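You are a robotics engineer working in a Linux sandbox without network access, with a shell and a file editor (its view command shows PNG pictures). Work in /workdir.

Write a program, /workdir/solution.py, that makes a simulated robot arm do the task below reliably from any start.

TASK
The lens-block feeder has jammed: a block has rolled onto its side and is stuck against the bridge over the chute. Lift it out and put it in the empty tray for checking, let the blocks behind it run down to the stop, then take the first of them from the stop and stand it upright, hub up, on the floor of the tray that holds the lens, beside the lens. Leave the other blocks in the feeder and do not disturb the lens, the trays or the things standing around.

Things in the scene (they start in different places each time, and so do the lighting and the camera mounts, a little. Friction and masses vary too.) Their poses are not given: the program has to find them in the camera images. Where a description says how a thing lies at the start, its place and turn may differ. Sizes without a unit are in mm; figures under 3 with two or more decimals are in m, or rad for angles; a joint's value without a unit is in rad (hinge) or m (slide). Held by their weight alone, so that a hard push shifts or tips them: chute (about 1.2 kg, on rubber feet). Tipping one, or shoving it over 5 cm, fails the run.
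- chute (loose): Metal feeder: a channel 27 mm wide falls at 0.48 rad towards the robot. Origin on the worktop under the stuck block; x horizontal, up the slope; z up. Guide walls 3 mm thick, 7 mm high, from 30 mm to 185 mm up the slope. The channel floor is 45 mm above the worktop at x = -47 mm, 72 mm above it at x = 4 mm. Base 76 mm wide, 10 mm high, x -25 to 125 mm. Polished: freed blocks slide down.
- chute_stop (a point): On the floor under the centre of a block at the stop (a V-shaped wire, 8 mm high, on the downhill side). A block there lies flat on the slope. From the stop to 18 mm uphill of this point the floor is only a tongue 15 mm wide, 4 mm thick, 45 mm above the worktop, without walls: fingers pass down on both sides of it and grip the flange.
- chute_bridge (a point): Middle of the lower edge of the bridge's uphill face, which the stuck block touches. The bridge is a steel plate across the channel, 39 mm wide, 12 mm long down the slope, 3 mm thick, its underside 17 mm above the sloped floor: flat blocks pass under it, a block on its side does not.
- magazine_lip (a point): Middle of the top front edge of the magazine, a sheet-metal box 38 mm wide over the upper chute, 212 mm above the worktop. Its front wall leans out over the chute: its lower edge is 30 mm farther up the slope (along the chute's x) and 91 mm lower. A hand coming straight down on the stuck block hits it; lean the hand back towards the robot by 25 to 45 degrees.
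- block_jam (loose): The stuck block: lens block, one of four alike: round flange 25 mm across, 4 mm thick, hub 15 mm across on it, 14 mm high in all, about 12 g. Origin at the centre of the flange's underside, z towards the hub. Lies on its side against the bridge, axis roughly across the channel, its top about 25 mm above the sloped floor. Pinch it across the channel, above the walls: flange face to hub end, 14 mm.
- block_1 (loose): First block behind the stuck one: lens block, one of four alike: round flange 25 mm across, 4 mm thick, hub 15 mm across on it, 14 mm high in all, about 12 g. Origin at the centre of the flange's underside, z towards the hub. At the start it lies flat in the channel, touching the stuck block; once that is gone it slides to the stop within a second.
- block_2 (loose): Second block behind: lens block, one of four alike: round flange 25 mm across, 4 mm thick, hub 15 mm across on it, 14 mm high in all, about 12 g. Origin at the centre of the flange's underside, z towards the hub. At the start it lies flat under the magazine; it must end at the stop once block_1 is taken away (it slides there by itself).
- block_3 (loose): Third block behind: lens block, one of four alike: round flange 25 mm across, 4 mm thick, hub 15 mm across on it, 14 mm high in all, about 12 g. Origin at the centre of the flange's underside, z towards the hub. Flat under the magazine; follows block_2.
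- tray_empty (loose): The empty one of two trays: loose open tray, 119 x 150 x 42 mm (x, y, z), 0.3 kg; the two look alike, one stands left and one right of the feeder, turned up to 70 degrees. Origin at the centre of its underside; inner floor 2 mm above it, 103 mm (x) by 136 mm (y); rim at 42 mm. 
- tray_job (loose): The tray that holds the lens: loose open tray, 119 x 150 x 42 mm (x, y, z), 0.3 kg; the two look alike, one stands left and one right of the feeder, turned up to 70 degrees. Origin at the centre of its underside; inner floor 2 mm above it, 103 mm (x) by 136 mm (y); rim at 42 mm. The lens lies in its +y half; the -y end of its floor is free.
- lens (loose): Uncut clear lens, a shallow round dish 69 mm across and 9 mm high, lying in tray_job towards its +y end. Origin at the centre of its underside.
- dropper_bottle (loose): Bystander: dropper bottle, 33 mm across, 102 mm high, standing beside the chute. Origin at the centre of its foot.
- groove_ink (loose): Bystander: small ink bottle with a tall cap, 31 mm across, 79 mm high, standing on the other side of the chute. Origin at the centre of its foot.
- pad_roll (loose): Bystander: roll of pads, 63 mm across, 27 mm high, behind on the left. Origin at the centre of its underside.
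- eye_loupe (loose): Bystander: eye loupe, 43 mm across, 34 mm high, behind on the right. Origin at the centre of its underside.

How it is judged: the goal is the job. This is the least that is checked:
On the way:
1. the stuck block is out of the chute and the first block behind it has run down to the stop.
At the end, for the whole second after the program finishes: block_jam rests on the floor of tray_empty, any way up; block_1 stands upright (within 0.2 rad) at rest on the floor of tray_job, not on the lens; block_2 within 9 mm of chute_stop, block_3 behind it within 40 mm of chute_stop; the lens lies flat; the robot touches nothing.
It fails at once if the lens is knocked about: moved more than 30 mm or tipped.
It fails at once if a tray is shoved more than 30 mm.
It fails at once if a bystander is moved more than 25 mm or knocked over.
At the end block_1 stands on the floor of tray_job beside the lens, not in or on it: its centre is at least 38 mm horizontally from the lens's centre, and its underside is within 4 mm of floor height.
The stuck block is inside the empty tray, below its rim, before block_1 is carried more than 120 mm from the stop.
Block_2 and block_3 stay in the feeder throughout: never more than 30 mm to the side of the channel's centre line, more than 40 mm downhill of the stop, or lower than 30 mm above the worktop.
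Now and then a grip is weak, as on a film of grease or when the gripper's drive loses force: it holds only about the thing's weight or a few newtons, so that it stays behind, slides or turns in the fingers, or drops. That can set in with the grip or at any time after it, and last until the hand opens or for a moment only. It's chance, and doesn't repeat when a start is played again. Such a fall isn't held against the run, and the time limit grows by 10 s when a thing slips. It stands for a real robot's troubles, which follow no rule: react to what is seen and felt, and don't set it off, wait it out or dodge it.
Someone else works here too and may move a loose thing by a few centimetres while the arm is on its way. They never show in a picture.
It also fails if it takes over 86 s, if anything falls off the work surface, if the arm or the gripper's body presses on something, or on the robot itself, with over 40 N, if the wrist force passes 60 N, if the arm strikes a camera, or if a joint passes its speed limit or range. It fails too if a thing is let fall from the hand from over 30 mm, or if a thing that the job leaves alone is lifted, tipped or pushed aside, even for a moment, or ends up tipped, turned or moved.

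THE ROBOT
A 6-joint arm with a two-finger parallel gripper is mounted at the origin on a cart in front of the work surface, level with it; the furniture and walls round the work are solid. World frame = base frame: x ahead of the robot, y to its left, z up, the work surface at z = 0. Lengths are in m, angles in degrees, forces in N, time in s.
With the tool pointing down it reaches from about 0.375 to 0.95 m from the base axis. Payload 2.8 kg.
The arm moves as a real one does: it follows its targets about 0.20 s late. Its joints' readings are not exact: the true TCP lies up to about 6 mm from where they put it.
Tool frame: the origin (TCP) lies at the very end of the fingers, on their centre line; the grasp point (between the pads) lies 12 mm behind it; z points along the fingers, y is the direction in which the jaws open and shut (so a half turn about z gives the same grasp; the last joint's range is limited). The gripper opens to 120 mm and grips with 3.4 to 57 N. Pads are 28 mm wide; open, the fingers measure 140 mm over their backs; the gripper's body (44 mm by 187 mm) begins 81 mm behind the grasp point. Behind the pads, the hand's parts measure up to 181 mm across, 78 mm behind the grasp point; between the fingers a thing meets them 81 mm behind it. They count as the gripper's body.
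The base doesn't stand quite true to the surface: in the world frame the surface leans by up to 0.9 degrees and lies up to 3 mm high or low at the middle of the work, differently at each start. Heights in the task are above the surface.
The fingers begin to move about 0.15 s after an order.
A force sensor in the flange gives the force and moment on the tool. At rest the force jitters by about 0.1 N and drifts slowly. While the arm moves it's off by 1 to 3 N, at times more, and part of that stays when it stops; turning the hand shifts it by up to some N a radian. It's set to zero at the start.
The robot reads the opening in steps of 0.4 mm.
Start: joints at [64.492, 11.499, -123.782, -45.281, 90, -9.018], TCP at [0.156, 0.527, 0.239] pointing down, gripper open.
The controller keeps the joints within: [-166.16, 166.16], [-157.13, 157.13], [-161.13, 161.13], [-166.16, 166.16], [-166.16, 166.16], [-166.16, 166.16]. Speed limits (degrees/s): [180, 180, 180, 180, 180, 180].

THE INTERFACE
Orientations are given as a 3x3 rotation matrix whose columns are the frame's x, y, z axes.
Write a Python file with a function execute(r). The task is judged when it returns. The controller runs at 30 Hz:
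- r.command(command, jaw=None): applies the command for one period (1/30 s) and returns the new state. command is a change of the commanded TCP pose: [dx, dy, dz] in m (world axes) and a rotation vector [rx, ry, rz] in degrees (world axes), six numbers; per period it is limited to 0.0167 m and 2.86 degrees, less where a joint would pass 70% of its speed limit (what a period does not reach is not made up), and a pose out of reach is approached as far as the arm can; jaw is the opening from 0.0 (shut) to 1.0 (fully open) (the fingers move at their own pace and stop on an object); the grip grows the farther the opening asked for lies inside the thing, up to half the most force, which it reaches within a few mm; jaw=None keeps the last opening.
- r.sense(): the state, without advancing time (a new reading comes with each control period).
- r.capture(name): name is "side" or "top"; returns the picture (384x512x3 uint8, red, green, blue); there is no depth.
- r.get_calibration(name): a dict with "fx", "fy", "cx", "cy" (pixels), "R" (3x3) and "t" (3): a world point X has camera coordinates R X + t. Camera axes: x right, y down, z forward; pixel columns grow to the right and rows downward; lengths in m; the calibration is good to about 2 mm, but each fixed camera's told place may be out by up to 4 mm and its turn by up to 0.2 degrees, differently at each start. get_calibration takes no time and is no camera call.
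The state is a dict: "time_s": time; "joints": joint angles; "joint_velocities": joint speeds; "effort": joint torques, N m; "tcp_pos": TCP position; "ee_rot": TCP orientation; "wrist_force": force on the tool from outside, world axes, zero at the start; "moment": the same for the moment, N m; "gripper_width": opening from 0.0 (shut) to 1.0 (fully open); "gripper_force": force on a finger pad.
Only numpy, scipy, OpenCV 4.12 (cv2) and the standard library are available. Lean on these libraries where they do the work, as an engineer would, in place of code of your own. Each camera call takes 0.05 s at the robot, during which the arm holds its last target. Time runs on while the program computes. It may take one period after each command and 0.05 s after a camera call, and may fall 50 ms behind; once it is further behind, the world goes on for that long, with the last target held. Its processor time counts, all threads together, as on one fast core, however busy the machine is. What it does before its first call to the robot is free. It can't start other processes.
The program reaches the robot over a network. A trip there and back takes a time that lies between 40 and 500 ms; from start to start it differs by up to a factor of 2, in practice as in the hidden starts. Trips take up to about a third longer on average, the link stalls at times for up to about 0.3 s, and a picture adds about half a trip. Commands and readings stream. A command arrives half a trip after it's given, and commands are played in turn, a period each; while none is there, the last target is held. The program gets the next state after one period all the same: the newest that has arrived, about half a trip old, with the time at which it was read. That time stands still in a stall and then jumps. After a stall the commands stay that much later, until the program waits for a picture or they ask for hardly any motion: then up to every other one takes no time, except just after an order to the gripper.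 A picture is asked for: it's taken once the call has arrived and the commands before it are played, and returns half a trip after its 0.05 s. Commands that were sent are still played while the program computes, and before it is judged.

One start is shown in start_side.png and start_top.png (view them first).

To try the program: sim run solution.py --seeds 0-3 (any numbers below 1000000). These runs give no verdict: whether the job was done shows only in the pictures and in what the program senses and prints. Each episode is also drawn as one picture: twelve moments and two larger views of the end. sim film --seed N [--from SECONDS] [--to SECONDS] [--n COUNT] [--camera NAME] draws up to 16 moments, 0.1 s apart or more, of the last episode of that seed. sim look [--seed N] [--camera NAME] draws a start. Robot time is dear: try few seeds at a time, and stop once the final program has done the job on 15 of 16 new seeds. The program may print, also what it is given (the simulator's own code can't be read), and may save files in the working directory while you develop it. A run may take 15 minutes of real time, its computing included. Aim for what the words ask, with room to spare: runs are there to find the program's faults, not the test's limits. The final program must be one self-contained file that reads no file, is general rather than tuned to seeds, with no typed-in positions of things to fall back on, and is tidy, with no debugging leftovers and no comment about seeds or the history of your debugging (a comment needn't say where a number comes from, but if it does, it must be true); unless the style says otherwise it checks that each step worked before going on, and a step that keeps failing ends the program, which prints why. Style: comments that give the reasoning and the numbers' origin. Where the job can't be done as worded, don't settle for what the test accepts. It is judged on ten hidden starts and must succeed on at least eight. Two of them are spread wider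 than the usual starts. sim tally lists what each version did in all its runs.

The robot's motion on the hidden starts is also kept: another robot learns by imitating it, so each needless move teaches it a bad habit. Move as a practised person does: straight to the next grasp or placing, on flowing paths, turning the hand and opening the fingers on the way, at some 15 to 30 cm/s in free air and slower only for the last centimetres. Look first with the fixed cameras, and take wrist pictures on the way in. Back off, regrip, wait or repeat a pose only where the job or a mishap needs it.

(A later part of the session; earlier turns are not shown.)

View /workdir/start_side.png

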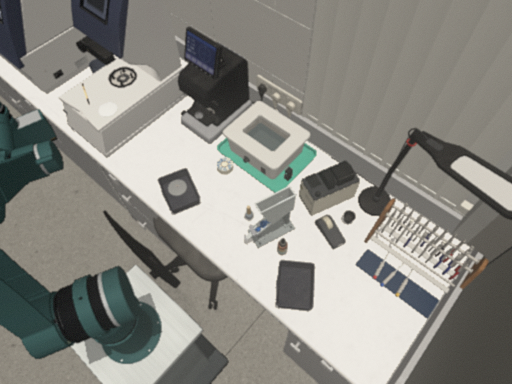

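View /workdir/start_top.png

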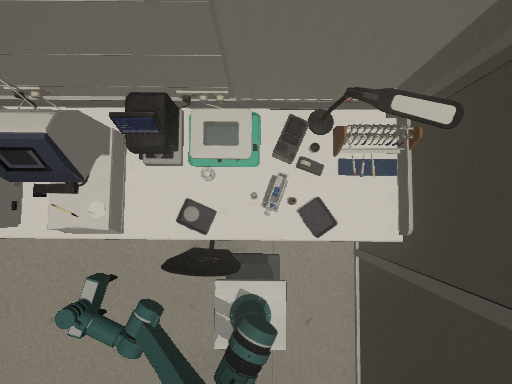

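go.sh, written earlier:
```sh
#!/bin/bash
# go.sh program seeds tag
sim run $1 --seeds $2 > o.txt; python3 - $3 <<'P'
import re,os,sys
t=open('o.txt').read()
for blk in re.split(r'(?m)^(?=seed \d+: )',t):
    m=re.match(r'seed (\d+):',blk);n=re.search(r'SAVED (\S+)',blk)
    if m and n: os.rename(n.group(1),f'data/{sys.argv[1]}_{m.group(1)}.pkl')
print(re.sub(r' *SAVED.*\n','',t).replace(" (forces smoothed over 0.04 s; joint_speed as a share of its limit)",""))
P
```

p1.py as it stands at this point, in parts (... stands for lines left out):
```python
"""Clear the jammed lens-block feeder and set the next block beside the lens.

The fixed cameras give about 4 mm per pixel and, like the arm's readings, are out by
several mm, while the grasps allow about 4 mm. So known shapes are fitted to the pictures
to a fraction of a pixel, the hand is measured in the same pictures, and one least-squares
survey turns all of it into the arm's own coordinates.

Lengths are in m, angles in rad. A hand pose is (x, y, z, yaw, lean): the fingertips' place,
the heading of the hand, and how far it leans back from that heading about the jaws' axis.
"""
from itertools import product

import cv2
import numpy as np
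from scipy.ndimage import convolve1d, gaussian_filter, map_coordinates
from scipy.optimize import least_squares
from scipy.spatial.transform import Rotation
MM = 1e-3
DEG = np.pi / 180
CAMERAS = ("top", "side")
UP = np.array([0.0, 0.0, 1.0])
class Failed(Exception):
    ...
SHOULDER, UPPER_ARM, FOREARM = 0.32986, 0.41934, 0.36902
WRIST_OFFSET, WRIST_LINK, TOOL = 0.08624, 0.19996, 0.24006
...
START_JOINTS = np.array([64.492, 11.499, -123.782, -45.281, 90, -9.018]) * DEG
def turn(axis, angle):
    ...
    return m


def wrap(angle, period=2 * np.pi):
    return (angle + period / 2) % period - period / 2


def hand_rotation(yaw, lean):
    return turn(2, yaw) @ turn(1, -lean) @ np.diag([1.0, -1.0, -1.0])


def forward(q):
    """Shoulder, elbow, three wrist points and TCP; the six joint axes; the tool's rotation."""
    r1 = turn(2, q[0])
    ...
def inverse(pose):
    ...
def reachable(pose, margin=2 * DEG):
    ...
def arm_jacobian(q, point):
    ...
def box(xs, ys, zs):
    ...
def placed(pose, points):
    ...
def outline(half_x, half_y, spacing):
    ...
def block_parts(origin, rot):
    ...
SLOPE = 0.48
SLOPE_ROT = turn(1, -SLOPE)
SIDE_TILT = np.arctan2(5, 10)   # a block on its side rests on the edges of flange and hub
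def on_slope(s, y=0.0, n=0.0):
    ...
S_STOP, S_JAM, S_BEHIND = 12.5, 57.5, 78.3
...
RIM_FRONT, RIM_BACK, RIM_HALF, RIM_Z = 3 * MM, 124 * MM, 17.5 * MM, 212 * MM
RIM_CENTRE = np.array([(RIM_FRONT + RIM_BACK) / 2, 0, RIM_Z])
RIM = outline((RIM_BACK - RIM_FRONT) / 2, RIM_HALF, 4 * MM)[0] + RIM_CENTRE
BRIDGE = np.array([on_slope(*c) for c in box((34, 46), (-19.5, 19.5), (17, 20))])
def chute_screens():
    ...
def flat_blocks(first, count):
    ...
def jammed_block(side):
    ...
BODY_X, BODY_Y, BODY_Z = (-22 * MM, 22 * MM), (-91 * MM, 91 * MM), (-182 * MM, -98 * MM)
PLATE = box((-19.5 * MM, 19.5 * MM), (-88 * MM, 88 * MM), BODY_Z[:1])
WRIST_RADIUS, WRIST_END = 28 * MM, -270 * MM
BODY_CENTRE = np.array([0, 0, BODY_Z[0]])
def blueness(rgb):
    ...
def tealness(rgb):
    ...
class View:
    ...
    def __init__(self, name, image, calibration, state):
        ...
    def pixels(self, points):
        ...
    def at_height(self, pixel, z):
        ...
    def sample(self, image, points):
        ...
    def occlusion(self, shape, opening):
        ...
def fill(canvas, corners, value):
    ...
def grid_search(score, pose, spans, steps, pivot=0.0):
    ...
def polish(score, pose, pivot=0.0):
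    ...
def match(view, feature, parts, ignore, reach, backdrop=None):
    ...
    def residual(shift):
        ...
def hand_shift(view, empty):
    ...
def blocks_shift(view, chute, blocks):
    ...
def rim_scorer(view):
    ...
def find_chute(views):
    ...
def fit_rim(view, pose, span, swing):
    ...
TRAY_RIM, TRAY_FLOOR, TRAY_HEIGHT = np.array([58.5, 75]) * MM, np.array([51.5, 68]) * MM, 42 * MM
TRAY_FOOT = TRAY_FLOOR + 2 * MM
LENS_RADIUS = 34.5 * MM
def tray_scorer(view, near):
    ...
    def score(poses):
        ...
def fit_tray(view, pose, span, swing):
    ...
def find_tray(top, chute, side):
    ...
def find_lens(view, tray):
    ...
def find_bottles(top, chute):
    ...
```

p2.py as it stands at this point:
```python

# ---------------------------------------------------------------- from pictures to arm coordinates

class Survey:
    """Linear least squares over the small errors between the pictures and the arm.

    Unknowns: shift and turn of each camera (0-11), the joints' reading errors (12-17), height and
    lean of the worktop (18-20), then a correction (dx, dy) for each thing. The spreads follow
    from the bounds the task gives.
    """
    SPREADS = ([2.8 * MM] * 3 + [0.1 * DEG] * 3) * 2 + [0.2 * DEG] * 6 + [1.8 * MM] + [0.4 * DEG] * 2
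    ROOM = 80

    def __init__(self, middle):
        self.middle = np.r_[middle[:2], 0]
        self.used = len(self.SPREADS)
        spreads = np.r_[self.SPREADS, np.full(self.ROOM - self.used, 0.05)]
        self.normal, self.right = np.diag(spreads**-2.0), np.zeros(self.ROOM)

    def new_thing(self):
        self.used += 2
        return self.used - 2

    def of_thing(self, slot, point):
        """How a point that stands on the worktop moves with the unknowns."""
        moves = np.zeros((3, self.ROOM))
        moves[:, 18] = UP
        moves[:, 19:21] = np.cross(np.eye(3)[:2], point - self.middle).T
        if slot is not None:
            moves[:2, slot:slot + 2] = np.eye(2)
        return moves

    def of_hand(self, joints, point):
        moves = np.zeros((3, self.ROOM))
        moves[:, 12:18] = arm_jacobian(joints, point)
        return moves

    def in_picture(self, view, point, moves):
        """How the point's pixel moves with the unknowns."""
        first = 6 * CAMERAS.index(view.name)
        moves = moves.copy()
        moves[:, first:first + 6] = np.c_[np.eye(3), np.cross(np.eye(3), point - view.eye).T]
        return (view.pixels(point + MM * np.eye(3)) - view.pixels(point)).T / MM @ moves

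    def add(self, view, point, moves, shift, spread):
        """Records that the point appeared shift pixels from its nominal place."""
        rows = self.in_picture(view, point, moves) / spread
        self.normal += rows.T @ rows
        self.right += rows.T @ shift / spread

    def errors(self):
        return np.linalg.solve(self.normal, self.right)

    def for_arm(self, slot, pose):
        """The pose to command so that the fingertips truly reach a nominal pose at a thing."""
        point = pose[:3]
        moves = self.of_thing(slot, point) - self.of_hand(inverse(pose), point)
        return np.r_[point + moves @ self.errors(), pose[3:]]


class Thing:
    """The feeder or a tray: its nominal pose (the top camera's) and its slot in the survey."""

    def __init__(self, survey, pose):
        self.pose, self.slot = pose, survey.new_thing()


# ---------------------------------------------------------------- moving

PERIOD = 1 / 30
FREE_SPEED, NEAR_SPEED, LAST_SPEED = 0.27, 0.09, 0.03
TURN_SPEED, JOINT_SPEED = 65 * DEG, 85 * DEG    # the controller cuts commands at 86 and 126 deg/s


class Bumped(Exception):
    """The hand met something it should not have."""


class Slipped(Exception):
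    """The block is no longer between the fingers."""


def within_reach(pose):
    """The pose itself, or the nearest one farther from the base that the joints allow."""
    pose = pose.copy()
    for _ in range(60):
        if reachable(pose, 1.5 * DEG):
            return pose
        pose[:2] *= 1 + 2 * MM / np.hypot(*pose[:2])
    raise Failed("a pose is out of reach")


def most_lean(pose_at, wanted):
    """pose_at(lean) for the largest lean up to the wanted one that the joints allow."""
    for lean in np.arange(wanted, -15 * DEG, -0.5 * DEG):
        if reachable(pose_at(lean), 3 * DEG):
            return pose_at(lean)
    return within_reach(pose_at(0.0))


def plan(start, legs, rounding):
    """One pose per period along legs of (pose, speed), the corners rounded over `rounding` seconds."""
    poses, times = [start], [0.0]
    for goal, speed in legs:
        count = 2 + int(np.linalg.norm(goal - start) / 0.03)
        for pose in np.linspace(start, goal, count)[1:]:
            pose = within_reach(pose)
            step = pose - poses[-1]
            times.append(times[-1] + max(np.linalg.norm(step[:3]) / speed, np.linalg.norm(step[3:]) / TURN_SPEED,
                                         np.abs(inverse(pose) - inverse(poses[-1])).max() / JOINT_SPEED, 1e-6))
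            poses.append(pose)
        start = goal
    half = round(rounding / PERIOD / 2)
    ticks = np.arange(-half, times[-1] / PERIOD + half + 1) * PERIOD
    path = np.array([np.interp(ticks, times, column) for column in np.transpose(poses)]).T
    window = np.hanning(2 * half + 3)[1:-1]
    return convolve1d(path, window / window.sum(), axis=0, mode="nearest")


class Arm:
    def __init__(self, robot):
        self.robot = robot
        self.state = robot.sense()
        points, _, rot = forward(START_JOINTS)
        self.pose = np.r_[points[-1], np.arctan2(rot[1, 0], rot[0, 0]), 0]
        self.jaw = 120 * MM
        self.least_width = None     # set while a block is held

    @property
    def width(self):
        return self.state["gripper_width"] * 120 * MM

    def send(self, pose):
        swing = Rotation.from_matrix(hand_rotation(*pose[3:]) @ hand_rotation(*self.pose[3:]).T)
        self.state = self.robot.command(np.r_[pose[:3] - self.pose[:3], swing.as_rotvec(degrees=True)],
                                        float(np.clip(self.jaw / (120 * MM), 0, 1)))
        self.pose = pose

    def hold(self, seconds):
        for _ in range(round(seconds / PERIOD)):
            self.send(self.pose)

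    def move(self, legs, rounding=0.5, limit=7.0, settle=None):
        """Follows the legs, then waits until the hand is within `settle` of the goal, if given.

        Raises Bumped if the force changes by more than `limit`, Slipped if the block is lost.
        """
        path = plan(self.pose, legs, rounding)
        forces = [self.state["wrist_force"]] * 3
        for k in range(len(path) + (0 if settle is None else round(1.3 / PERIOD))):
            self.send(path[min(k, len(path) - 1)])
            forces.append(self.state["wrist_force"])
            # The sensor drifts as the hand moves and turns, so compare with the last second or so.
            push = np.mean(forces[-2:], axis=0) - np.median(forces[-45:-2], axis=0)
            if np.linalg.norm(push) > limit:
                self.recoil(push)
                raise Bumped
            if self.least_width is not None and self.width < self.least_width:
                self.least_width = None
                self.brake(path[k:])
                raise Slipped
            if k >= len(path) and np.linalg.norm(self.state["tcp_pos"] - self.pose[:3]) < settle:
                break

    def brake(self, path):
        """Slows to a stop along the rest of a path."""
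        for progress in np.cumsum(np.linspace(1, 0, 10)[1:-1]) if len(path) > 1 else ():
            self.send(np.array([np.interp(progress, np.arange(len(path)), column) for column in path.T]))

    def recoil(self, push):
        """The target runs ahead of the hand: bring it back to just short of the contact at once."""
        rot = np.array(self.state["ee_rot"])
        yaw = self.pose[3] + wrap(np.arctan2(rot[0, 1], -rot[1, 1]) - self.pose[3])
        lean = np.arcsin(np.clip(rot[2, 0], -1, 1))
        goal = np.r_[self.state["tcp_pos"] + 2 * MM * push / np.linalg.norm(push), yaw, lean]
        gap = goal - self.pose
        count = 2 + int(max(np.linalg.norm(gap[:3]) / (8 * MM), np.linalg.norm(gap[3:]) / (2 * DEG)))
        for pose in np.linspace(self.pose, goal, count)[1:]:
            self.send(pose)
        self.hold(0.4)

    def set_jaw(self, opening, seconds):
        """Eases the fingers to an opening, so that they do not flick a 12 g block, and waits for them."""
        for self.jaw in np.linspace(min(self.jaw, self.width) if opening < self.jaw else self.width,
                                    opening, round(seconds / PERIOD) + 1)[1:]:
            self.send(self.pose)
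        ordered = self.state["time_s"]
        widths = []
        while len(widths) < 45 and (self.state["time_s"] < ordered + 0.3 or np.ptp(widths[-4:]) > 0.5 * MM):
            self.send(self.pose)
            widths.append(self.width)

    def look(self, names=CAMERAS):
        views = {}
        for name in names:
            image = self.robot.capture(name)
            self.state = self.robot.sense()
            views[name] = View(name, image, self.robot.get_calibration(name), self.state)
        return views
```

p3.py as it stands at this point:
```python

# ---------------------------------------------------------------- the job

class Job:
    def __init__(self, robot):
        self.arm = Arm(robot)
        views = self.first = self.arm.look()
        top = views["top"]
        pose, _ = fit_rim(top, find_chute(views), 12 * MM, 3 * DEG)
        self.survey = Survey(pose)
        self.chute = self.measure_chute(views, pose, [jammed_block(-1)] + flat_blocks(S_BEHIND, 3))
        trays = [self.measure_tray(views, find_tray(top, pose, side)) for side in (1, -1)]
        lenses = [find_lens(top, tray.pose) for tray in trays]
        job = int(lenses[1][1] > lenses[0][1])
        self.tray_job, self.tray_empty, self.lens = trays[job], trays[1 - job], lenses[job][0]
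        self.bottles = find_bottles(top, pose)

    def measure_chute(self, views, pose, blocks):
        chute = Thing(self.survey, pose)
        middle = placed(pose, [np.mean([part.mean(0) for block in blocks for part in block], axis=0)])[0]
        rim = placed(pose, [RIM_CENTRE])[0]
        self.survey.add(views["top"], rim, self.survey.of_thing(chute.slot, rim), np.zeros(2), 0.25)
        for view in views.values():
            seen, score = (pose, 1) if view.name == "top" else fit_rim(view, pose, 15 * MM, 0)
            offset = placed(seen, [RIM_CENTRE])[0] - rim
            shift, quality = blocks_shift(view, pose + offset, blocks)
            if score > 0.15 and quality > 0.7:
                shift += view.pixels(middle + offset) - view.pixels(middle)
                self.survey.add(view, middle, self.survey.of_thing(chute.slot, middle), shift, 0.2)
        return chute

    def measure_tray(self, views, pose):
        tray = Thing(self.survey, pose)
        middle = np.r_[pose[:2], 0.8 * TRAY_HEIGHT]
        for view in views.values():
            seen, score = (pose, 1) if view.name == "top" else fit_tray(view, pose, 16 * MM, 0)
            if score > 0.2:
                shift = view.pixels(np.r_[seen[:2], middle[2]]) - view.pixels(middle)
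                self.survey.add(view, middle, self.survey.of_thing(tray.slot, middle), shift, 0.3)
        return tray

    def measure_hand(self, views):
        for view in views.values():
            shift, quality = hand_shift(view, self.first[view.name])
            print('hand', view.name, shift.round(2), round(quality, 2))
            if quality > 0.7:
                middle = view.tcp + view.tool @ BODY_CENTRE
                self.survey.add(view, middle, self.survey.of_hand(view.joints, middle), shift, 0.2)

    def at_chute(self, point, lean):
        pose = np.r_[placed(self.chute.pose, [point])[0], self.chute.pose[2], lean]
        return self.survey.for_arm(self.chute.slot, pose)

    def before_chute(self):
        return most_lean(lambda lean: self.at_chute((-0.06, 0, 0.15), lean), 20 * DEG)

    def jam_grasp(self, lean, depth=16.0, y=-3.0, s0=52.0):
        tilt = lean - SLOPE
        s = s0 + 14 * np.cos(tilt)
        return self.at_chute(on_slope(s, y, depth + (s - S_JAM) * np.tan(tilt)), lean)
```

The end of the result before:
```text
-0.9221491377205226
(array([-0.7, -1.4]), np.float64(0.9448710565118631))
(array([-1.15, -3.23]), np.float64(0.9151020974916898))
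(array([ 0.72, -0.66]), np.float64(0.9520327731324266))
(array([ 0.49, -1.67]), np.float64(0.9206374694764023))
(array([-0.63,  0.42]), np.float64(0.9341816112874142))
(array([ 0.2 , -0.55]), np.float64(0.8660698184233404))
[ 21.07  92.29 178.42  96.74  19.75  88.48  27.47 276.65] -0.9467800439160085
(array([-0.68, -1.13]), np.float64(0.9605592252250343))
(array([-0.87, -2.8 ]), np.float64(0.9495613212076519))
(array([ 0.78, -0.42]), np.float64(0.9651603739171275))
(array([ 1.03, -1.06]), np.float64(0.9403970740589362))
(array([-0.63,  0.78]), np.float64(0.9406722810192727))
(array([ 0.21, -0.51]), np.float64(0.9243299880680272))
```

```bash
cd /workdir; sed -i 's/^BODY_X, BODY_Y, BODY_Z = .*/BODY_X, BODY_Y, BODY_Z = (-21 * MM, 21 * MM), (-92.3 * MM, 92.3 * MM), (-179.5 * MM, -97.5 * MM)/; s/^PLATE = .*/PLATE = box((-19.7 * MM, 19.7 * MM), (-88.5 * MM, 88.5 * MM), BODY_Z[:1])/; s/^WRIST_RADIUS, WRIST_END = .*/WRIST_RADIUS, WRIST_END = 27.5 * MM, -277.5 * MM/' p1.py; cat p1.py p2.py p3.py rec.py x1.py > dev.py; ./go.sh dev.py 2-7 x1
```

```text
seed 2: ran (19.58 s, 0.64 s of it while the program computed)
  peaks: {'wrist_N': 8.71, 'joint_speed': 0.47}
  printed:
    hand top [-0.68 -1.22] 0.96
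    hand side [-0.78 -2.69] 0.95
    err [ 2.502  0.646 -0.8  ] [1.194 3.107 2.738] [ 0.12  -0.049  0.123 -0.03   0.024  0.   ] 0.19905704878338926 [0.476 0.117]
    lean 36.0 [0.482 0.03  0.091 0.15  0.628] 4.2333
    arrived [ 0.186 -0.475  0.267] 6.45
    wall: corner n minus 7 = -2.104561766288496 [  0.091  -0.008 -10.432] [-0.51  -0.12   2.464]
    bridge: s err -1.077979925198278 [-7.23   0.027 -2.958] [ 2.179  0.363 -0.121]
    width 9.343770819453695 22.57789246410539 [ 0.102 -0.568  0.203]
    width 5.980013324450366 24.187389488074587
seed 3: ran (19.73 s, 0.47 s of it while the program computed)
  peaks: {'wrist_N': 12.67, 'joint_speed': 0.47}
  printed:
    hand top [ 0.77 -0.47] 0.96
    hand side [ 1.13 -0.95] 0.94
    err [ 0.115 -1.85  -0.828] [ 0.751 -0.295  2.45 ] [-0.069 -0.215  0.158 -0.124 -0.005 -0.   ] -2.038952094168604 [ 0.275 -0.282]
    lean 38.0 [ 0.484 -0.011  0.087  0.225  0.663] 4.35
    arrived [ 0.191 -0.395  0.412] 6.4667
    wall: corner n minus 7 = -2.5902291397144364 [  0.112  -0.019 -10.756] [-0.463  0.353  2.287]
    bridge: s err 0.7103536278570601 [-5.209  0.041 -3.416] [ 2.12  -0.353 -0.426]
    width 9.717521652231845 22.781051170986757 [ 0.505 -1.737  0.114]
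    width 0.37375083277814786 0.0
seed 4: ran (18.73 s, 0.43 s of it while the program computed)
  peaks: {'wrist_N': 7.72, 'joint_speed': 0.45}
  printed:
    hand top [-0.79  0.79] 0.94
    hand side [ 0.33 -0.41] 0.92
    err [-1.826  1.743 -0.428] [ 1.335 -0.936  1.106] [ 0.027 -0.048 -0.005 -0.028  0.004  0.   ] -0.33662582689047466 [-0.083  0.113]
    lean 37.0 [ 0.492 -0.049  0.091 -0.115  0.646] 4.4583
    arrived [ 0.187 -0.589  0.186] 6.7417
    wall: corner n minus 7 = 1.5503275824041527 [ 0.138  0.119 -6.697] [-0.662  0.443  2.257]
    bridge: s err 0.9741600146359417 [-5.063  0.007  0.688] [1.874 0.642 0.041]
    width 8.970019986675549 22.935978141340456 [ 2.125  2.851 -1.133]
    width 0.37375083277814786 0.0
seed 5: ran (19.12 s, 0.47 s of it while the program computed)
  peaks: {'wrist_N': 7.38, 'joint_speed': 0.42}
  printed:
    hand top [-0.68 -0.3 ] 0.89
    hand side [-0.45 -1.8 ] 0.81
    err [ 0.249  0.918 -0.83 ] [0.433 1.154 2.911] [ 0.071 -0.192  0.088 -0.103  0.009 -0.   ] -1.4421010703805652 [0.407 0.028]
    lean 38.0 [ 0.504 -0.018  0.088 -0.417  0.663] 4.1917
    arrived [ 0.274 -0.043  0.612] 6.025
    wall: corner n minus 7 = -0.0035238210828261174 [ 0.207  0.012 -8.17 ] [0.003 0.642 1.975]
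    bridge: s err 0.9857529128848483 [-4.933 -0.085 -0.863] [ 1.617  0.116 -0.826]
    width 8.970019986675549 22.94262153951422 [ 0.282 -0.657  0.392]
    width 0.37375083277814786 0.0
seed 6: ran (19.09 s, 0.57 s of it while the program computed)
  peaks: {'wrist_N': 8.9, 'joint_speed': 0.46}
  printed:
    hand top [ 0.19 -0.52] 0.92
    hand side [ 0.27 -2.8 ] 0.93
    err [ 0.676 -0.409  0.621] [2.845 2.459 1.767] [ 0.076 -0.136  0.151 -0.078  0.016 -0.   ] -0.7165317310547342 [0.072 0.22 ]
    lean 35.0 [ 0.478 -0.06   0.089 -0.288  0.611] 4.5833
    arrived [ 0.289 -0.181  0.507] 6.5917
    wall: corner n minus 7 = 3.417442363171318 [ 0.321 -0.093 -4.99 ] [-0.738  0.276  2.068]
    bridge: s err 0.5236869361994891 [-5.74   0.026  2.592] [ 1.937  0.3   -0.974]
    width 8.596269153897403 23.93774004311581 [ 3.666 -2.751  1.16 ]
    width 0.37375083277814786 0.0
seed 7: ran (17.19 s, 0.42 s of it while the program computed)
  peaks: {'wrist_N': 7.11, 'joint_speed': 0.42}
  printed:
    hand top [-0.52 -0.55] 0.92
    hand side [-1.19 -1.83] 0.89
    err [ 0.761  0.325 -1.345] [-0.929  1.655  3.683] [ 0.073 -0.263  0.092 -0.137  0.009 -0.   ] -2.079413685673082 [ 0.427 -0.028]
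    lean 38.0 [ 0.528 -0.015  0.086 -0.272  0.663] 4.0583
    arrived [0.256 0.002 0.528] 5.9
    wall: corner n minus 7 = 3.367270649158762 [ 0.567 -0.101 -4.799] [-0.413  0.333  2.194]
    bridge: s err 1.6346726718813898 [-4.284  0.116  2.553] [ 2.153  0.375 -0.159]
    width 8.970019986675549 23.066768628559657 [-0.172 -2.11   1.34 ]
    width 0.37375083277814786 0.0
seed 2 drawn, picture: /workdir/pics/film_31_2.png
seed 3 drawn, picture: /workdir/pics/film_31_3.png
seed 4 drawn, picture: /workdir/pics/film_31_4.png
seed 5 drawn, picture: /workdir/pics/film_31_5.png
seed 6 drawn, picture: /workdir/pics/film_31_6.png
seed 7 drawn, picture: /workdir/pics/film_31_7.png
6 run
```

```bash
cd /workdir; cat > t6.py <<'E'
from p1 import *
import pickle,sys
np.set_printoptions(precision=1,suppress=True,linewidth=220)
cols=[]
for s in sys.argv[1:]:
    d=pickle.load(open(f'data/{s}.pkl','rb'));row=[]
    W=[View(n,im,d['cal'][n],st) for n,im,st in d['pics']]
    ch=fit_rim(W[0],find_chute(dict(top=W[0],side=W[1])),.012,3*DEG)[0];N=turn(2,ch[2])@SLOPE_ROT
    for v,(n,im,st) in list(zip(W,d['pics']))[-2:]:
        p=v.pixels(placed(ch,[on_slope(50)])[0]).astype(int)-26;w=np.s_[p[1]:p[1]+52,p[0]:p[0]+52]
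        row.append(cv2.resize(im[w][...,::-1],None,fx=6,fy=6,interpolation=cv2.INTER_CUBIC))
    cols.append(cv2.vconcat(row))
    L=d['log'];i=next(i for i,l in enumerate(L) if l['gripper_width']<.22)
    if s in sys.argv[1:4]:
      print(s)
      for l in L[i:i+75:3]: print('  ',round(l['time_s'],2),(l['tcp_pos']-L[i]['tcp_pos'])@N*1e3,round(l['gripper_width']*120,1),round(l['gripper_force'],1),l['wrist_force']@N)
cv2.imwrite('pics/z.png',cv2.hconcat(cols))
E
python3 t6.py x1_{2,3,4,5,6,7}
```

View /workdir/pics/z.png

```text
x1_2
   15.48 [0. 0. 0.] 25.4 0.0 [-1.5 -0.4  1. ]
   15.58 [-0.  0. -0.] 19.1 0.0 [-1.5 -0.3  0.9]
   15.68 [-0. -0. -0.] 12.3 1.0 [-1.2 -0.6  0.6]
   15.78 [ 0.3 -0.   0.2] 9.3 22.6 [ 0.3 -0.7  0.6]
   15.88 [ 0.3 -0.   0.2] 9.3 22.6 [ 0.1 -0.6  0.2]
   15.98 [ 0.3 -0.   0.2] 9.3 22.6 [ 0.1 -0.5  0.3]
   16.08 [ 0.3 -0.   0.2] 9.3 22.6 [-0.  -0.5  0.7]
   16.18 [ 0.3 -0.   0.2] 9.3 22.6 [ 0.1 -0.8  0.5]
   16.28 [ 0.4 -0.   0.2] 9.3 22.5 [-0.1 -0.4  0.1]
   16.38 [ 1.  -0.3  0.8] 8.6 22.6 [-2.1 -0.5  0.4]
   16.48 [ 2.5 -0.6  1.9] 8.6 22.6 [-1.1 -1.4  0.2]
   16.58 [ 3.  -0.1  5.4] 8.6 22.7 [-1.9 -0.2  0.2]
   16.68 [3.6 0.5 9.8] 8.6 22.7 [-2.2 -1.1 -0.3]
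   16.78 [ 4.5  1.  14.5] 8.6 22.7 [-2.2 -1.4  0.1]
   16.88 [ 5.2  1.4 19.3] 7.5 23.5 [-1.6 -1.1  0.8]
   16.98 [ 5.1  1.6 24.7] 6.0 24.1 [-1.8 -0.9 -1.4]
   17.08 [ 3.3  1.4 31.2] 6.0 24.2 [-1.1  0.8 -0.1]
   17.18 [-0.2  0.  39.1] 6.0 24.2 [-2.4 -0.7  0.2]
   17.28 [-4.6 -0.9 48. ] 6.0 24.2 [-0.8 -0.5  0.6]
   17.38 [-9.4 -0.7 56.9] 6.0 24.2 [-1.1  0.1  0.5]
   17.48 [-14.4  -0.2  65. ] 6.0 24.2 [-1.2 -1.3 -0.4]
   17.58 [-19.    0.4  72.4] 6.0 24.2 [-0.4 -1.4  0.3]
   17.68 [-22.7   1.   78.6] 6.0 24.2 [-1.4 -0.8  0. ]
   17.78 [-26.    1.6  82.9] 6.0 24.2 [-2.  -0.4  0.8]
x1_3
   15.57 [0. 0. 0.] 25.4 0.0 [-0.4 -1.3  0.5]
   15.67 [-0.  0. -0.] 19.1 0.0 [-0.2 -1.4  0.5]
   15.77 [-0. -0. -0.] 12.3 0.7 [ 0.1 -1.4 -0.2]
   15.87 [0.1 0.  0. ] 9.7 22.8 [ 0.5 -1.6 -0.3]
   15.97 [0.1 0.  0. ] 9.7 22.8 [ 0.5 -1.7  0.1]
   16.07 [0.1 0.  0. ] 9.7 22.7 [ 0.5 -1.5 -0.1]
   16.17 [0.2 0.  0.1] 8.6 24.0 [ 1.2 -1.   0.6]
   16.27 [ 0.5 -0.3  0.6] 7.5 26.5 [-0.1 -1.3  8.1]
   16.37 [ 0.4 -0.3  0.5] 7.5 26.1 [-0.9 -1.6  6.8]
   16.47 [ 0.9 -0.4  0.9] 7.1 25.2 [-1.  -1.3  5. ]
   16.57 [ 2.  -0.7  1.8] 6.4 25.0 [-0.5 -1.1  2.1]
   16.67 [ 2.2 -0.1  4.3] 3.0 24.3 [-0.9 -1.9  2. ]
   16.77 [2.7 0.8 8. ] 0.7 0.0 [-0.8 -1.2  0.2]
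   16.87 [ 3.9  1.5 12.7] 0.4 0.0 [-0.4 -0.4 -0.2]
   16.97 [ 4.8  1.2 17.5] 0.4 0.0 [ 0.1 -0.4  0.2]
   17.07 [ 5.2  1.3 22.7] 0.4 0.0 [-0.  -1.  -0.2]
   17.17 [ 3.9  1.2 28.8] 0.4 0.0 [-0.1 -0.4 -1.8]
   17.27 [ 0.4 -0.4 36.4] 0.4 0.0 [-0.2 -1.8 -1.3]
   17.37 [-4.3 -1.4 45.1] 0.4 0.0 [-0.2 -1.5 -0.5]
   17.47 [-9.3 -1.1 54. ] 0.4 0.0 [-0.2 -1.4 -0.8]
   17.57 [-14.6  -0.5  62.4] 0.4 0.0 [-0.  -0.7 -0.1]
   17.67 [-19.7   0.2  70.1] 0.4 0.0 [ 0.5 -1.9 -0.1]
   17.77 [-24.    0.9  76.7] 0.4 0.0 [ 0.8 -1.  -1. ]
   17.87 [-27.6   1.8  81.7] 0.4 0.0 [-0.3 -0.2 -0.2]
x1_4
   14.68 [0. 0. 0.] 24.3 0.0 [-0.4  4.2 -0.9]
   14.78 [-0.  -0.1 -0. ] 17.9 0.0 [-0.2  3.4 -0.8]
   14.88 [-0. -0. -0.] 11.2 5.7 [-0.4  3.8 -1.1]
   14.97 [0.3 0.  0.1] 9.3 23.0 [ 2.1  3.1 -1.1]
   15.07 [0.4 0.  0.2] 8.6 23.1 [ 2.8  2.9 -1.3]
   15.18 [ 0.5 -0.1  0.6] 7.5 25.6 [-0.8  3.6  4.7]
   15.28 [ 0.7 -0.2  0.6] 7.5 25.3 [0.  2.6 4.7]
   15.38 [ 0.6 -0.2  0.7] 7.1 26.3 [-0.9  2.4  6.4]
   15.47 [ 0.7 -0.3  0.8] 7.1 24.9 [-0.5  2.9  3.6]
   15.57 [ 1.5 -0.3  1.3] 6.7 25.0 [-1.   3.2  2. ]
   15.68 [ 3.1 -0.4  2.7] 5.2 24.7 [-0.4  3.1  0.8]
   15.78 [ 3.1 -0.   5.9] 1.5 17.5 [-0.5  3.2 -0.6]
   15.88 [ 3.7  0.3 10.5] 0.4 0.0 [ 0.4  3.1 -0.9]
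   15.97 [ 4.6  0.7 15.3] 0.4 0.0 [-1.3  3.8 -1.6]
   16.07 [ 5.2  1.  20.2] 0.4 0.0 [-0.8  2.8 -0.8]
   16.18 [ 4.5  1.7 25.8] 0.4 0.0 [-1.6  3.5 -1.7]
   16.27 [ 2.   1.6 32.6] 0.4 0.0 [ 0.1  3.4 -1.3]
   16.38 [-2.3  0.9 41.1] 0.4 0.0 [-0.9  3.6 -1.3]
   16.48 [-7.7  0.2 50.6] 0.4 0.0 [-0.3  3.   0.1]
   16.57 [-13.5   0.6  60. ] 0.4 0.0 [ 0.8  2.5 -1.6]
   16.68 [-19.    1.2  68.5] 0.4 0.0 [ 0.7  2.1 -0.6]
   16.77 [-23.3   1.8  75.1] 0.4 0.0 [ 0.3  3.2 -0.1]
   16.88 [-26.3   2.2  79.3] 0.4 0.0 [-0.2  3.2 -0.3]
```

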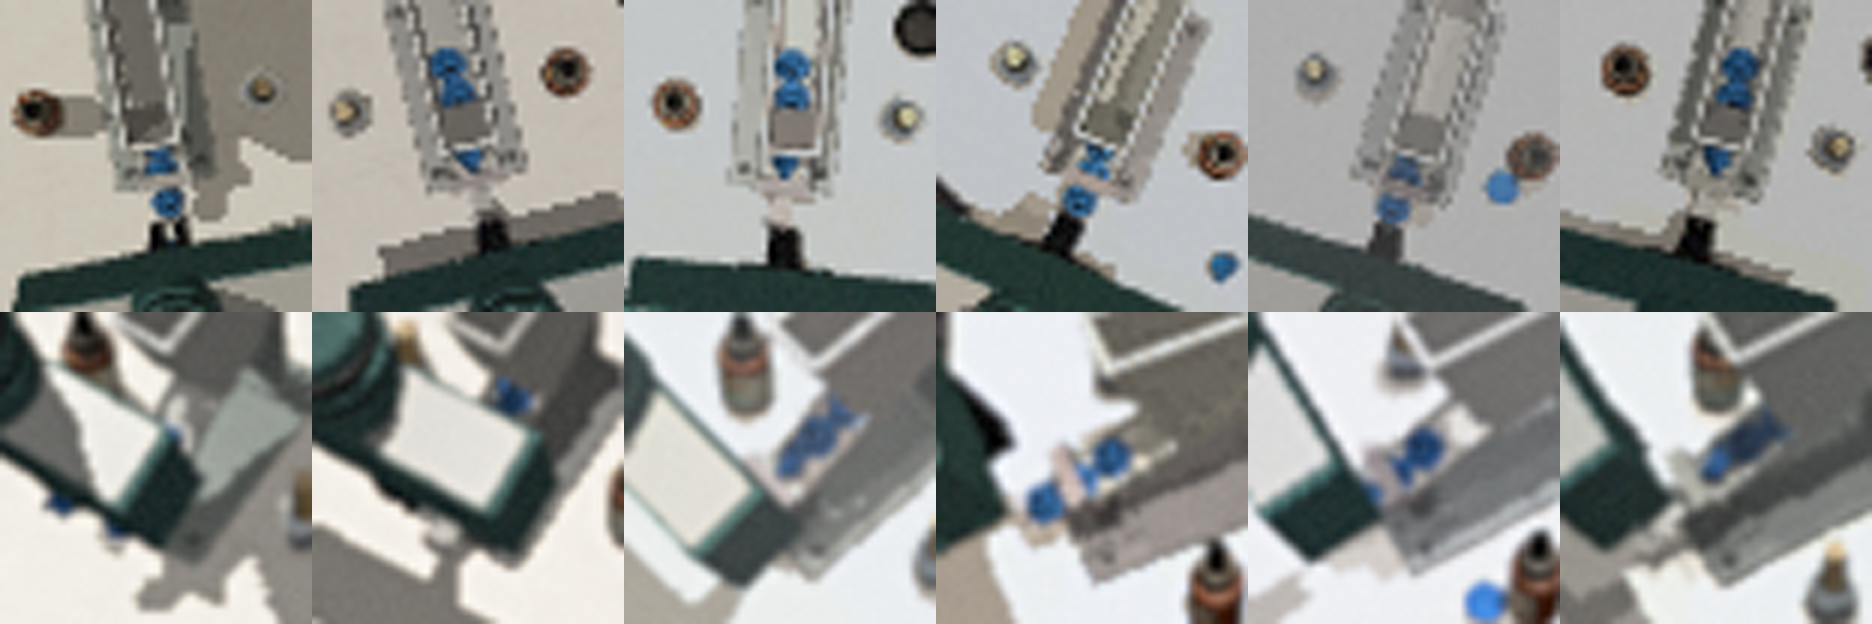

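```bash
cd /workdir; python3 - <<'E'
s=open('p1.py').read()
s=s.replace('''def hand_rotation(yaw, lean):
    return turn(2, yaw) @ turn(1, -lean) @ np.diag''','''def hand_rotation(yaw, lean, roll):
    return turn(2, yaw) @ turn(1, -lean) @ turn(0, roll) @ np.diag''')
s=s.replace('''A hand pose is (x, y, z, yaw, lean): the fingertips' place,
the heading of the hand, and how far it leans back from that heading about the jaws' axis.''','''A hand pose is (x, y, z, yaw, lean, roll): the fingertips'
place, the hand's heading, how far it leans back from that heading, and how far to the right.''')
open('p1.py','w').write(s)
s=open('p2.py').read()
s=s.replace("np.arctan2(rot[1, 0], rot[0, 0]), 0]","np.arctan2(rot[1, 0], rot[0, 0]), 0, 0]")
a=s.index("    def recoil(");b=s.index("    def set_jaw")
s=s[:a]+'''    def recoil(self, push):
        """The target runs ahead of the hand: bring it back to just short of the contact at once."""
        angles = Rotation.from_matrix(self.state["ee_rot"] @ np.diag([1, -1, -1])).as_euler("ZYX") * (1, -1, 1)
        gap = np.r_[self.state["tcp_pos"] + 2 * MM * push / np.linalg.norm(push) - self.pose[:3],
                    wrap(angles - self.pose[3:])]
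        count = 2 + int(max(np.linalg.norm(gap[:3]) / (8 * MM), np.linalg.norm(gap[3:]) / (2 * DEG)))
        for pose in np.linspace(self.pose, self.pose + gap, count)[1:]:
            self.send(pose)

    def feel(self, depth):
        """Creeps straight down until something is touched; returns the TCP reading there, or None.

        The arm answers about 0.3 s late and yields only 1 mm per 8 N, so it has to go slowly.
        """
        speed, floor = 7 * MM, self.pose[2] - depth
        lifts = [self.state["wrist_force"][2]] * 6
        while self.pose[2] > floor:
            clock = self.state["time_s"]
            self.send(self.pose - np.r_[0, 0, speed * PERIOD, 0, 0, 0])
            for _ in range(15):     # no going on blind while the link stalls
                if self.state["time_s"] > clock:
                    break
                self.send(self.pose)
            lifts.append(self.state["wrist_force"][2])
            if min(lifts[-1] - 0.8, lifts[-2] + 0.4) - np.median(lifts[-20:-4]) > 1.2:
                touched = np.array(self.state["tcp_pos"])
                self.recoil(UP)
                return touched
        return None

'''+s[b:]
s=s.replace('''    def errors(self):''','''    def add_touch(self, slot, pose, touched, normal, spread):
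        """Records where the arm read a surface that it should have met at a nominal pose."""
        moves = self.of_thing(slot, pose[:3]) - self.of_hand(inverse(pose), pose[:3])
        row = normal @ moves / spread
        self.normal += np.outer(row, row)
        self.right += row * (normal @ (touched - pose[:3])) / spread

    def errors(self):''')
open('p2.py','w').write(s)
s=open('p3.py').read()
a=s.index("    def at_chute")
s=s[:a]+'''    def over_chute(self, point, lean, roll=0.0):
        """Nominal hand pose at a point in chute coordinates, facing up the channel."""
        return np.r_[placed(self.chute.pose, [point])[0], self.chute.pose[2], lean, roll]

    def at_chute(self, point, lean, roll=0.0):
        return self.survey.for_arm(self.chute.slot, self.over_chute(point, lean, roll))

    def before_chute(self):
        return most_lean(lambda lean: self.at_chute((-0.06, 0, 0.15), lean), 20 * DEG)

    def pinch_jam(self, side=-1, lower=0):
        arm, roll, opening = self.arm, -side * 15 * DEG, 31.0

        def tcp(lean, gap, back, y, n, at):
            """Fingertips such that the hub-side pad's lower edge, `gap` from the middle, starts at s = back and passes y and n at s = at"""
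            rot = SLOPE_ROT.T @ hand_rotation(0, lean, roll)
            along, inward = rot[:, 0], side * rot[:, 1]
            corner = np.array([at, y, n]) + along * (back - at) / along[0]
            return on_slope(*(corner + 14 * along + gap * inward))

        grip = lambda lean: tcp(lean, 7, 46 + 3.5 + 10 * np.tan(lean - SLOPE), side * 11, 11.6 - lower, S_JAM)
        lean = most_lean(lambda lean: self.at_chute(grip(lean), lean, roll), 37 * DEG)[4]
        touch = tcp(lean, opening / 2, 40, side * 15, 20 + 4.5 * np.tan(abs(roll)), 40)
        arm.jaw = opening * MM
        arm.move([(self.at_chute(touch + 30 * MM * UP, lean, roll), 0.2),
                  (self.at_chute(touch + 6.5 * MM * UP, lean, roll), 0.06)], rounding=0.4, settle=2.5 * MM)
        touched = arm.feel(18 * MM)
        if touched is None:
            return False
        normal = turn(2, self.chute.pose[2]) @ SLOPE_ROT[:, 2]
        print('touch', normal @ (touched - self.at_chute(touch, lean, roll)[:3]) * 1e3, 'lean', lean / DEG, arm.state['time_s'])
        self.survey.add_touch(self.chute.slot, self.over_chute(touch, lean, roll), touched, normal, 0.3 * MM)
        goal = self.at_chute(grip(lean), lean, roll)
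        above = goal + np.r_[12 * MM * normal, 0, 0, 0]
        arm.move([(above, 0.03), (goal, 0.03)], rounding=0.25, limit=25, settle=0.9 * MM)
        print('arrived', (arm.state['tcp_pos'] - goal[:3]) @ turn(2, goal[3]) @ SLOPE_ROT * 1e3, arm.state['time_s'])
        arm.set_jaw(6 * MM, 0.45)
        return True
'''
open('p3.py','w').write(s)
E
cat > x2.py <<'E'
def execute(r):
    r=Rec(r)
    try:
        j=Job(r);a=j.arm;a.jaw=31*MM
        a.move([(j.before_chute(),FREE_SPEED)],settle=3*MM)
        j.measure_hand(a.look());print(a.state['time_s'])
        j.pinch_jam()
        N=turn(2,a.pose[3])@SLOPE_ROT
        print('width',a.width*1e3,a.state['gripper_force'],a.state['wrist_force']@N)
        up=a.pose+np.r_[N@[.008,0,.03],0,0,0]
        a.move([(up,.05),(j.before_chute(),.15)],settle=3*MM,limit=12);print('width',a.width*1e3,a.state['gripper_force'])
        a.look()
    finally: r.save()
E
cat p1.py p2.py p3.py rec.py x2.py > dev.py; ./go.sh dev.py 3-6 x2; sed -i "s/<.22/<.9 and i>150 and d['cmd'][i][1]<.24/; s/L\[i:i+75:3\]/L[i-45:i+66:3]/" t6.py; python3 t6.py x2_{3,4,5,6}
```

View /workdir/pics/z.png

```text
seed 3: ran (13.8 s, 0.6 s of it while the program computed)
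  peaks: {'wrist_N': 9.94, 'joint_speed': 0.39}
  printed:
    hand top [ 0.77 -0.48] 0.96
    hand side [ 1.11 -0.94] 0.94
    4.4167
    touch -3.6657572229910644 lean 37.0 7.975
    arrived [0.013 0.003 0.566] 9.3417
    width 13.081279147235175 27.133013607381145 [ 2.513 -0.481 -1.118]
    width 12.70752831445703 28.30705957923783
seed 4: ran (13.13 s, 0.48 s of it while the program computed)
  peaks: {'wrist_N': 7.86, 'joint_speed': 0.44}
  printed:
    hand top [-0.79  0.78] 0.94
    hand side [ 0.33 -0.41] 0.92
    4.4583
    touch 1.4744463204526586 lean 37.0 7.1917
    arrived [ 0.437 -0.396  0.497] 8.6917
    width 13.455029980013324 24.904235573703772 [ 0.246  2.646 -0.026]
    width 12.333777481678878 27.280871387856678
seed 5: ran (12.81 s, 0.49 s of it while the program computed)
  peaks: {'wrist_N': 7.67, 'joint_speed': 0.45}
  printed:
    hand top [-0.67 -0.3 ] 0.89
    hand side [-0.45 -1.8 ] 0.81
    4.1917
    touch -0.965530076080914 lean 35.5 7.0833
    arrived [0.455 0.041 0.675] 8.4167
    width 13.081279147235175 26.128462207125267 [ 1.673 -0.883  0.404]
    width 12.333777481678878 28.021514707959625
seed 6: ran (13.24 s, 0.64 s of it while the program computed)
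  peaks: {'wrist_N': 4.97, 'joint_speed': 0.47}
  printed:
    hand top [ 0.19 -0.52] 0.92
    hand side [ 0.28 -2.82] 0.93
    4.5833
    touch -0.8546595092378189 lean 35.0 7.4167
    arrived [ 0.411 -0.123  0.622] 8.725
    width 13.081279147235175 28.618875253687293 [ 2.389 -6.664  3.497]
    width 13.081279147235175 28.333873226607693
seed 3 drawn, picture: /workdir/pics/film_35_3.png
seed 4 drawn, picture: /workdir/pics/film_35_4.png
seed 5 drawn, picture: /workdir/pics/film_35_5.png
seed 6 drawn, picture: /workdir/pics/film_35_6.png
4 run

x2_3
   7.91 [-11.8   3.3  12.8] 31.0 0.9 [ 0.4 -1.4  2.1]
   8.01 [-11.8   3.3  12.5] 31.0 2.2 [ 0.4 -1.2  4.9]
   8.11 [-11.8   3.3  12.3] 31.0 3.8 [ 0.4 -1.4  8.7]
   8.21 [-11.8   3.3  12.1] 31.0 4.7 [-0.8 -1.8  9.8]
   8.31 [-11.7   3.3  12.2] 31.0 3.8 [-1.1 -0.9  8.6]
   8.41 [-11.2   2.4  12.4] 31.0 0.3 [ 0.1 -2.3  0.6]
   8.51 [-10.5   2.1  12.8] 31.0 0.0 [-0.6 -1.2 -0.3]
   8.61 [-8.2  0.7 13.3] 31.0 0.0 [-0.3 -1.3 -0.5]
   8.71 [-4.6  0.1 13.1] 31.0 0.0 [-0.3 -0.7  0.3]
   8.81 [-1.9 -0.3 12.2] 31.0 0.0 [-0.2 -1.4  0.4]
   8.91 [-0.4 -0.4 10.3] 31.0 0.0 [-1.  -0.9  0.3]
   9.01 [ 1.9 -1.1  9.1] 31.0 0.0 [ 0.  -1.4  0. ]
   9.11 [ 2.2 -1.1  6.3] 31.0 0.0 [-0.  -0.9 -0. ]
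   9.21 [ 1.2 -0.6  2.9] 31.0 0.0 [-0.5 -1.2  0.9]
   9.31 [ 0.4 -0.2  0.9] 31.0 0.0 [-0.4 -0.8  0.6]
   9.41 [0. 0. 0.] 31.0 0.0 [-0.4 -1.  -0.1]
   9.51 [-0.2  0.1 -0.3] 31.0 0.0 [ 0.1 -1.1  0.4]
   9.61 [-0.3  0.1 -0.5] 31.0 0.0 [-0.2 -1.2  0.7]
   9.71 [-0.3  0.1 -0.6] 27.7 0.0 [-0.  -1.3  0.8]
   9.81 [-0.1 -0.  -0.3] 22.8 0.0 [-0.1 -1.1  0.3]
   9.91 [ 0.  -0.1 -0.3] 17.6 0.1 [-0.1 -1.2  0.6]
   10.01 [ 0.2 -0.  -0.2] 13.8 26.4 [ 1.  -2.1 -1. ]
   10.11 [ 0.9 -0.   0.1] 13.1 27.2 [ 2.7 -0.2 -1.6]
   10.21 [ 0.9 -0.1  0.1] 13.1 27.1 [ 2.6 -0.6 -1.3]
   10.31 [ 0.9 -0.1  0.1] 13.1 27.1 [ 2.4 -1.  -1.3]
   10.41 [ 0.9 -0.1  0.1] 13.1 27.1 [ 2.5 -0.9 -1.5]
   10.51 [ 0.9 -0.1  0.1] 13.1 27.1 [ 2.5 -0.9 -1.3]
   10.61 [ 0.9 -0.1  0.1] 13.1 27.1 [ 2.6 -0.7 -1.4]
   10.71 [ 0.9 -0.1  0.1] 13.1 27.1 [ 2.4 -0.6 -1.1]
   10.81 [ 2.  -0.7  2.4] 13.1 27.0 [-0.  -1.3  0.3]
   10.91 [2.5 0.5 6.3] 13.1 27.0 [-0.3 -1.1  0.2]
   11.01 [ 3.8  1.4 11.1] 13.1 27.0 [ 0.5 -1.  -1.1]
   11.11 [ 4.9  0.9 16.1] 13.1 27.0 [-0.3 -1.2 -0.3]
   11.21 [ 5.8  0.8 21.6] 12.7 28.1 [ 0.3 -1.3 -0.2]
   11.31 [ 4.2 -1.5 27.9] 12.7 28.3 [-0.1 -1.4 -1.2]
   11.41 [ 0.6 -2.5 35.7] 12.7 28.3 [-0.  -0.8 -0.8]
   11.51 [-4.8 -1.9 45.4] 12.7 28.3 [ 0.4 -1.1 -0.7]
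x2_4
   7.26 [-11.5   4.8  12.3] 31.0 2.5 [1.2 2.8 5. ]
   7.36 [-11.5   4.8  12.1] 31.0 3.9 [1.2 2.8 7.4]
   7.46 [-11.5   4.9  12.1] 31.0 3.8 [0.9 3.  7. ]
   7.56 [-11.3   4.8  12.2] 31.0 2.6 [-1.2  3.8  4.9]
   7.66 [-10.5   4.2  12.4] 31.0 0.9 [-1.1  3.5  1.2]
   7.76 [-9.1  3.7 12.5] 31.0 0.2 [ 0.1  3.5 -1.1]
   7.86 [-7.   3.  12.7] 31.0 0.0 [-0.1  4.2 -0.6]
   7.96 [-3.9  1.7 12.2] 31.0 0.0 [-1.   4.4 -0.4]
   8.06 [-1.7  0.6 10.9] 31.0 0.0 [-0.3  3.5 -0.9]
   8.16 [-0.5 -0.3  8.7] 31.0 0.0 [-0.3  3.5 -1.2]
   8.26 [ 1.6 -1.3  7.2] 31.0 0.0 [-0.3  4.2 -0.3]
   8.36 [ 2.3 -2.1  4.9] 31.0 0.0 [-0.6  3.8 -0.5]
   8.46 [ 1.5 -1.3  2.4] 31.0 0.0 [-1.1  3.6 -0.1]
   8.56 [ 0.7 -0.8  0.9] 31.0 0.0 [-0.3  3.  -0.8]
   8.66 [ 0.2 -0.3  0.3] 31.0 0.0 [ 0.2  2.4 -0.4]
   8.76 [0. 0. 0.] 31.0 0.0 [-0.3  2.5 -0.6]
   8.86 [-0.1  0.1 -0.1] 31.0 0.0 [-0.3  2.  -0.6]
   8.96 [-0.2  0.2 -0.3] 31.0 0.0 [ 0.1  2.2 -0.2]
   9.06 [-0.3  0.2 -0.3] 27.7 0.0 [-0.1  2.4 -0.2]
   9.16 [-0.3  0.2 -0.3] 22.4 0.0 [-0.2  2.5 -0.1]
   9.26 [-0.3  0.2 -0.3] 17.2 0.0 [0.2 2.5 0.2]
   9.36 [-0.3  0.2 -0.3] 13.5 25.0 [ 0.5  2.5 -0.3]
   9.46 [-0.3  0.2 -0.3] 13.5 24.9 [ 0.   2.3 -0. ]
   9.56 [-0.3  0.2 -0.3] 13.5 24.9 [ 0.   2.5 -0. ]
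   9.66 [-0.3  0.2 -0.3] 13.5 24.9 [ 0.5  2.4 -0.1]
   9.76 [-0.3  0.2 -0.3] 13.5 24.9 [ 0.2  2.4 -0.4]
   9.86 [-0.3  0.2 -0.3] 13.5 24.9 [ 0.5  2.4 -0.2]
   9.96 [-0.3  0.2 -0.3] 13.5 24.9 [ 0.3  2.4 -0.2]
   10.06 [-0.4  0.2 -0.5] 13.5 25.0 [0.2 2.9 0.4]
   10.16 [0.  0.3 1.1] 13.5 24.9 [-0.5  3.  -0.4]
   10.26 [1.1 0.8 5.8] 13.5 24.9 [-0.8  2.9 -0.6]
   10.36 [ 2.6  1.3 11. ] 13.5 24.9 [-0.8  3.2 -1.9]
   10.46 [ 4.   1.8 16.2] 13.5 24.9 [-0.4  3.2 -0.7]
   10.56 [ 4.8  1.8 21.7] 12.7 26.8 [-0.3  3.4 -2.6]
   10.66 [ 3.7 -1.5 27.7] 12.3 27.3 [-0.6  2.8 -1.3]
   10.76 [ 0.6 -1.8 35.5] 12.3 27.3 [-0.5  2.4 -1.5]
   10.86 [-4.3 -0.9 45.1] 12.3 27.3 [-0.1  3.7 -1.1]
x2_5
   6.98 [-7.   5.6 12.5] 31.0 1.0 [ 1.3 -1.7  2.1]
   7.08 [-7.1  5.6 12.3] 31.0 2.1 [ 1.5 -2.   4.4]
   7.18 [-7.1  5.7 12. ] 31.0 3.3 [ 1.6 -2.5  7.1]
   7.28 [-7.1  5.7 11.9] 31.0 3.4 [ 1.6 -3.1  7. ]
   7.38 [-7.1  5.7 11.9] 31.0 3.5 [ 1.7 -2.8  7.4]
   7.48 [-6.9  5.6 12. ] 31.0 2.7 [-0.4 -1.5  6.1]
   7.58 [-5.4  4.2 11.9] 31.0 0.1 [ 1.  -2.   0.4]
   7.68 [-3.7  2.6 11.4] 31.0 0.0 [ 0.3 -1.5  0.6]
   7.78 [-2.2  1.1 11. ] 31.0 0.0 [ 0.8 -1.2  0.5]
   7.88 [-2.3  0.1  9.7] 31.0 0.0 [ 0.8 -1.   0.6]
   7.98 [-0.3  0.   8. ] 31.0 0.0 [ 0.7 -0.9  0.3]
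   8.08 [2.  0.1 6.3] 31.0 0.0 [ 1.4 -1.1  1.4]
   8.18 [1.6 0.1 3.4] 31.0 0.0 [ 1.4 -1.8  0.7]
   8.28 [0.8 0.1 1.4] 31.0 0.0 [ 0.6 -1.4  0.3]
   8.38 [0.3 0.  0.4] 31.0 0.0 [ 1.2 -1.2  0.1]
   8.48 [0. 0. 0.] 31.0 0.0 [ 1.3 -1.   0.5]
   8.58 [-0.2  0.  -0.2] 31.0 0.0 [ 1.6 -0.6  0.5]
   8.68 [-0.2  0.  -0.3] 30.6 0.0 [ 1.6 -0.8  0.3]
   8.78 [-0.3 -0.  -0.4] 26.5 0.0 [ 1.4 -1.   0.9]
   8.88 [-0.3 -0.  -0.4] 21.3 0.0 [ 1.5 -1.   1. ]
   8.98 [-0.3 -0.1 -0.4] 16.1 0.2 [ 1.7 -1.5  0.6]
   9.08 [-0.3 -0.1 -0.5] 13.1 26.2 [ 1.4 -0.9  0.6]
   9.18 [-0.2 -0.1 -0.5] 13.1 26.1 [ 1.6 -0.8  0.5]
   9.28 [-0.2 -0.1 -0.5] 13.1 26.1 [ 1.7 -0.8  0.5]
   9.38 [-0.2 -0.1 -0.5] 13.1 26.1 [ 1.6 -0.7  0.9]
   9.48 [-0.2 -0.1 -0.5] 13.1 26.1 [ 1.7 -1.   0.8]
   9.58 [-0.2 -0.1 -0.5] 13.1 26.1 [ 1.5 -0.9  0.8]
   9.68 [-0.2 -0.1 -0.5] 13.1 26.1 [ 1.8 -0.9  0.6]
   9.78 [-0.3 -0.1 -0.5] 13.1 26.2 [ 2.1 -0.9  0.9]
   9.88 [ 0.3 -0.2  1.7] 13.1 26.2 [ 1.2 -1.2 -0.1]
   9.98 [ 1.3 -0.2  6.5] 13.1 26.1 [ 0.9 -1.4 -0.2]
   10.08 [ 3.  -0.3 11.8] 13.1 26.1 [ 0.8 -1.8 -0. ]
   10.18 [ 4.5 -0.5 16.9] 13.1 26.1 [ 1.2 -1.   0.4]
   10.28 [ 5.3 -1.7 22. ] 12.7 27.1 [ 1.2 -2.7 -1.2]
   10.38 [ 4.1 -1.6 28.4] 12.3 28.0 [ 0.9 -1.6 -0.4]
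   10.48 [ 0.6 -1.1 36.5] 12.3 28.0 [ 0.8 -0.9 -0.8]
   10.58 [-4.5 -0.  46.4] 12.3 28.0 [ 1.9 -1.4 -0.2]
```

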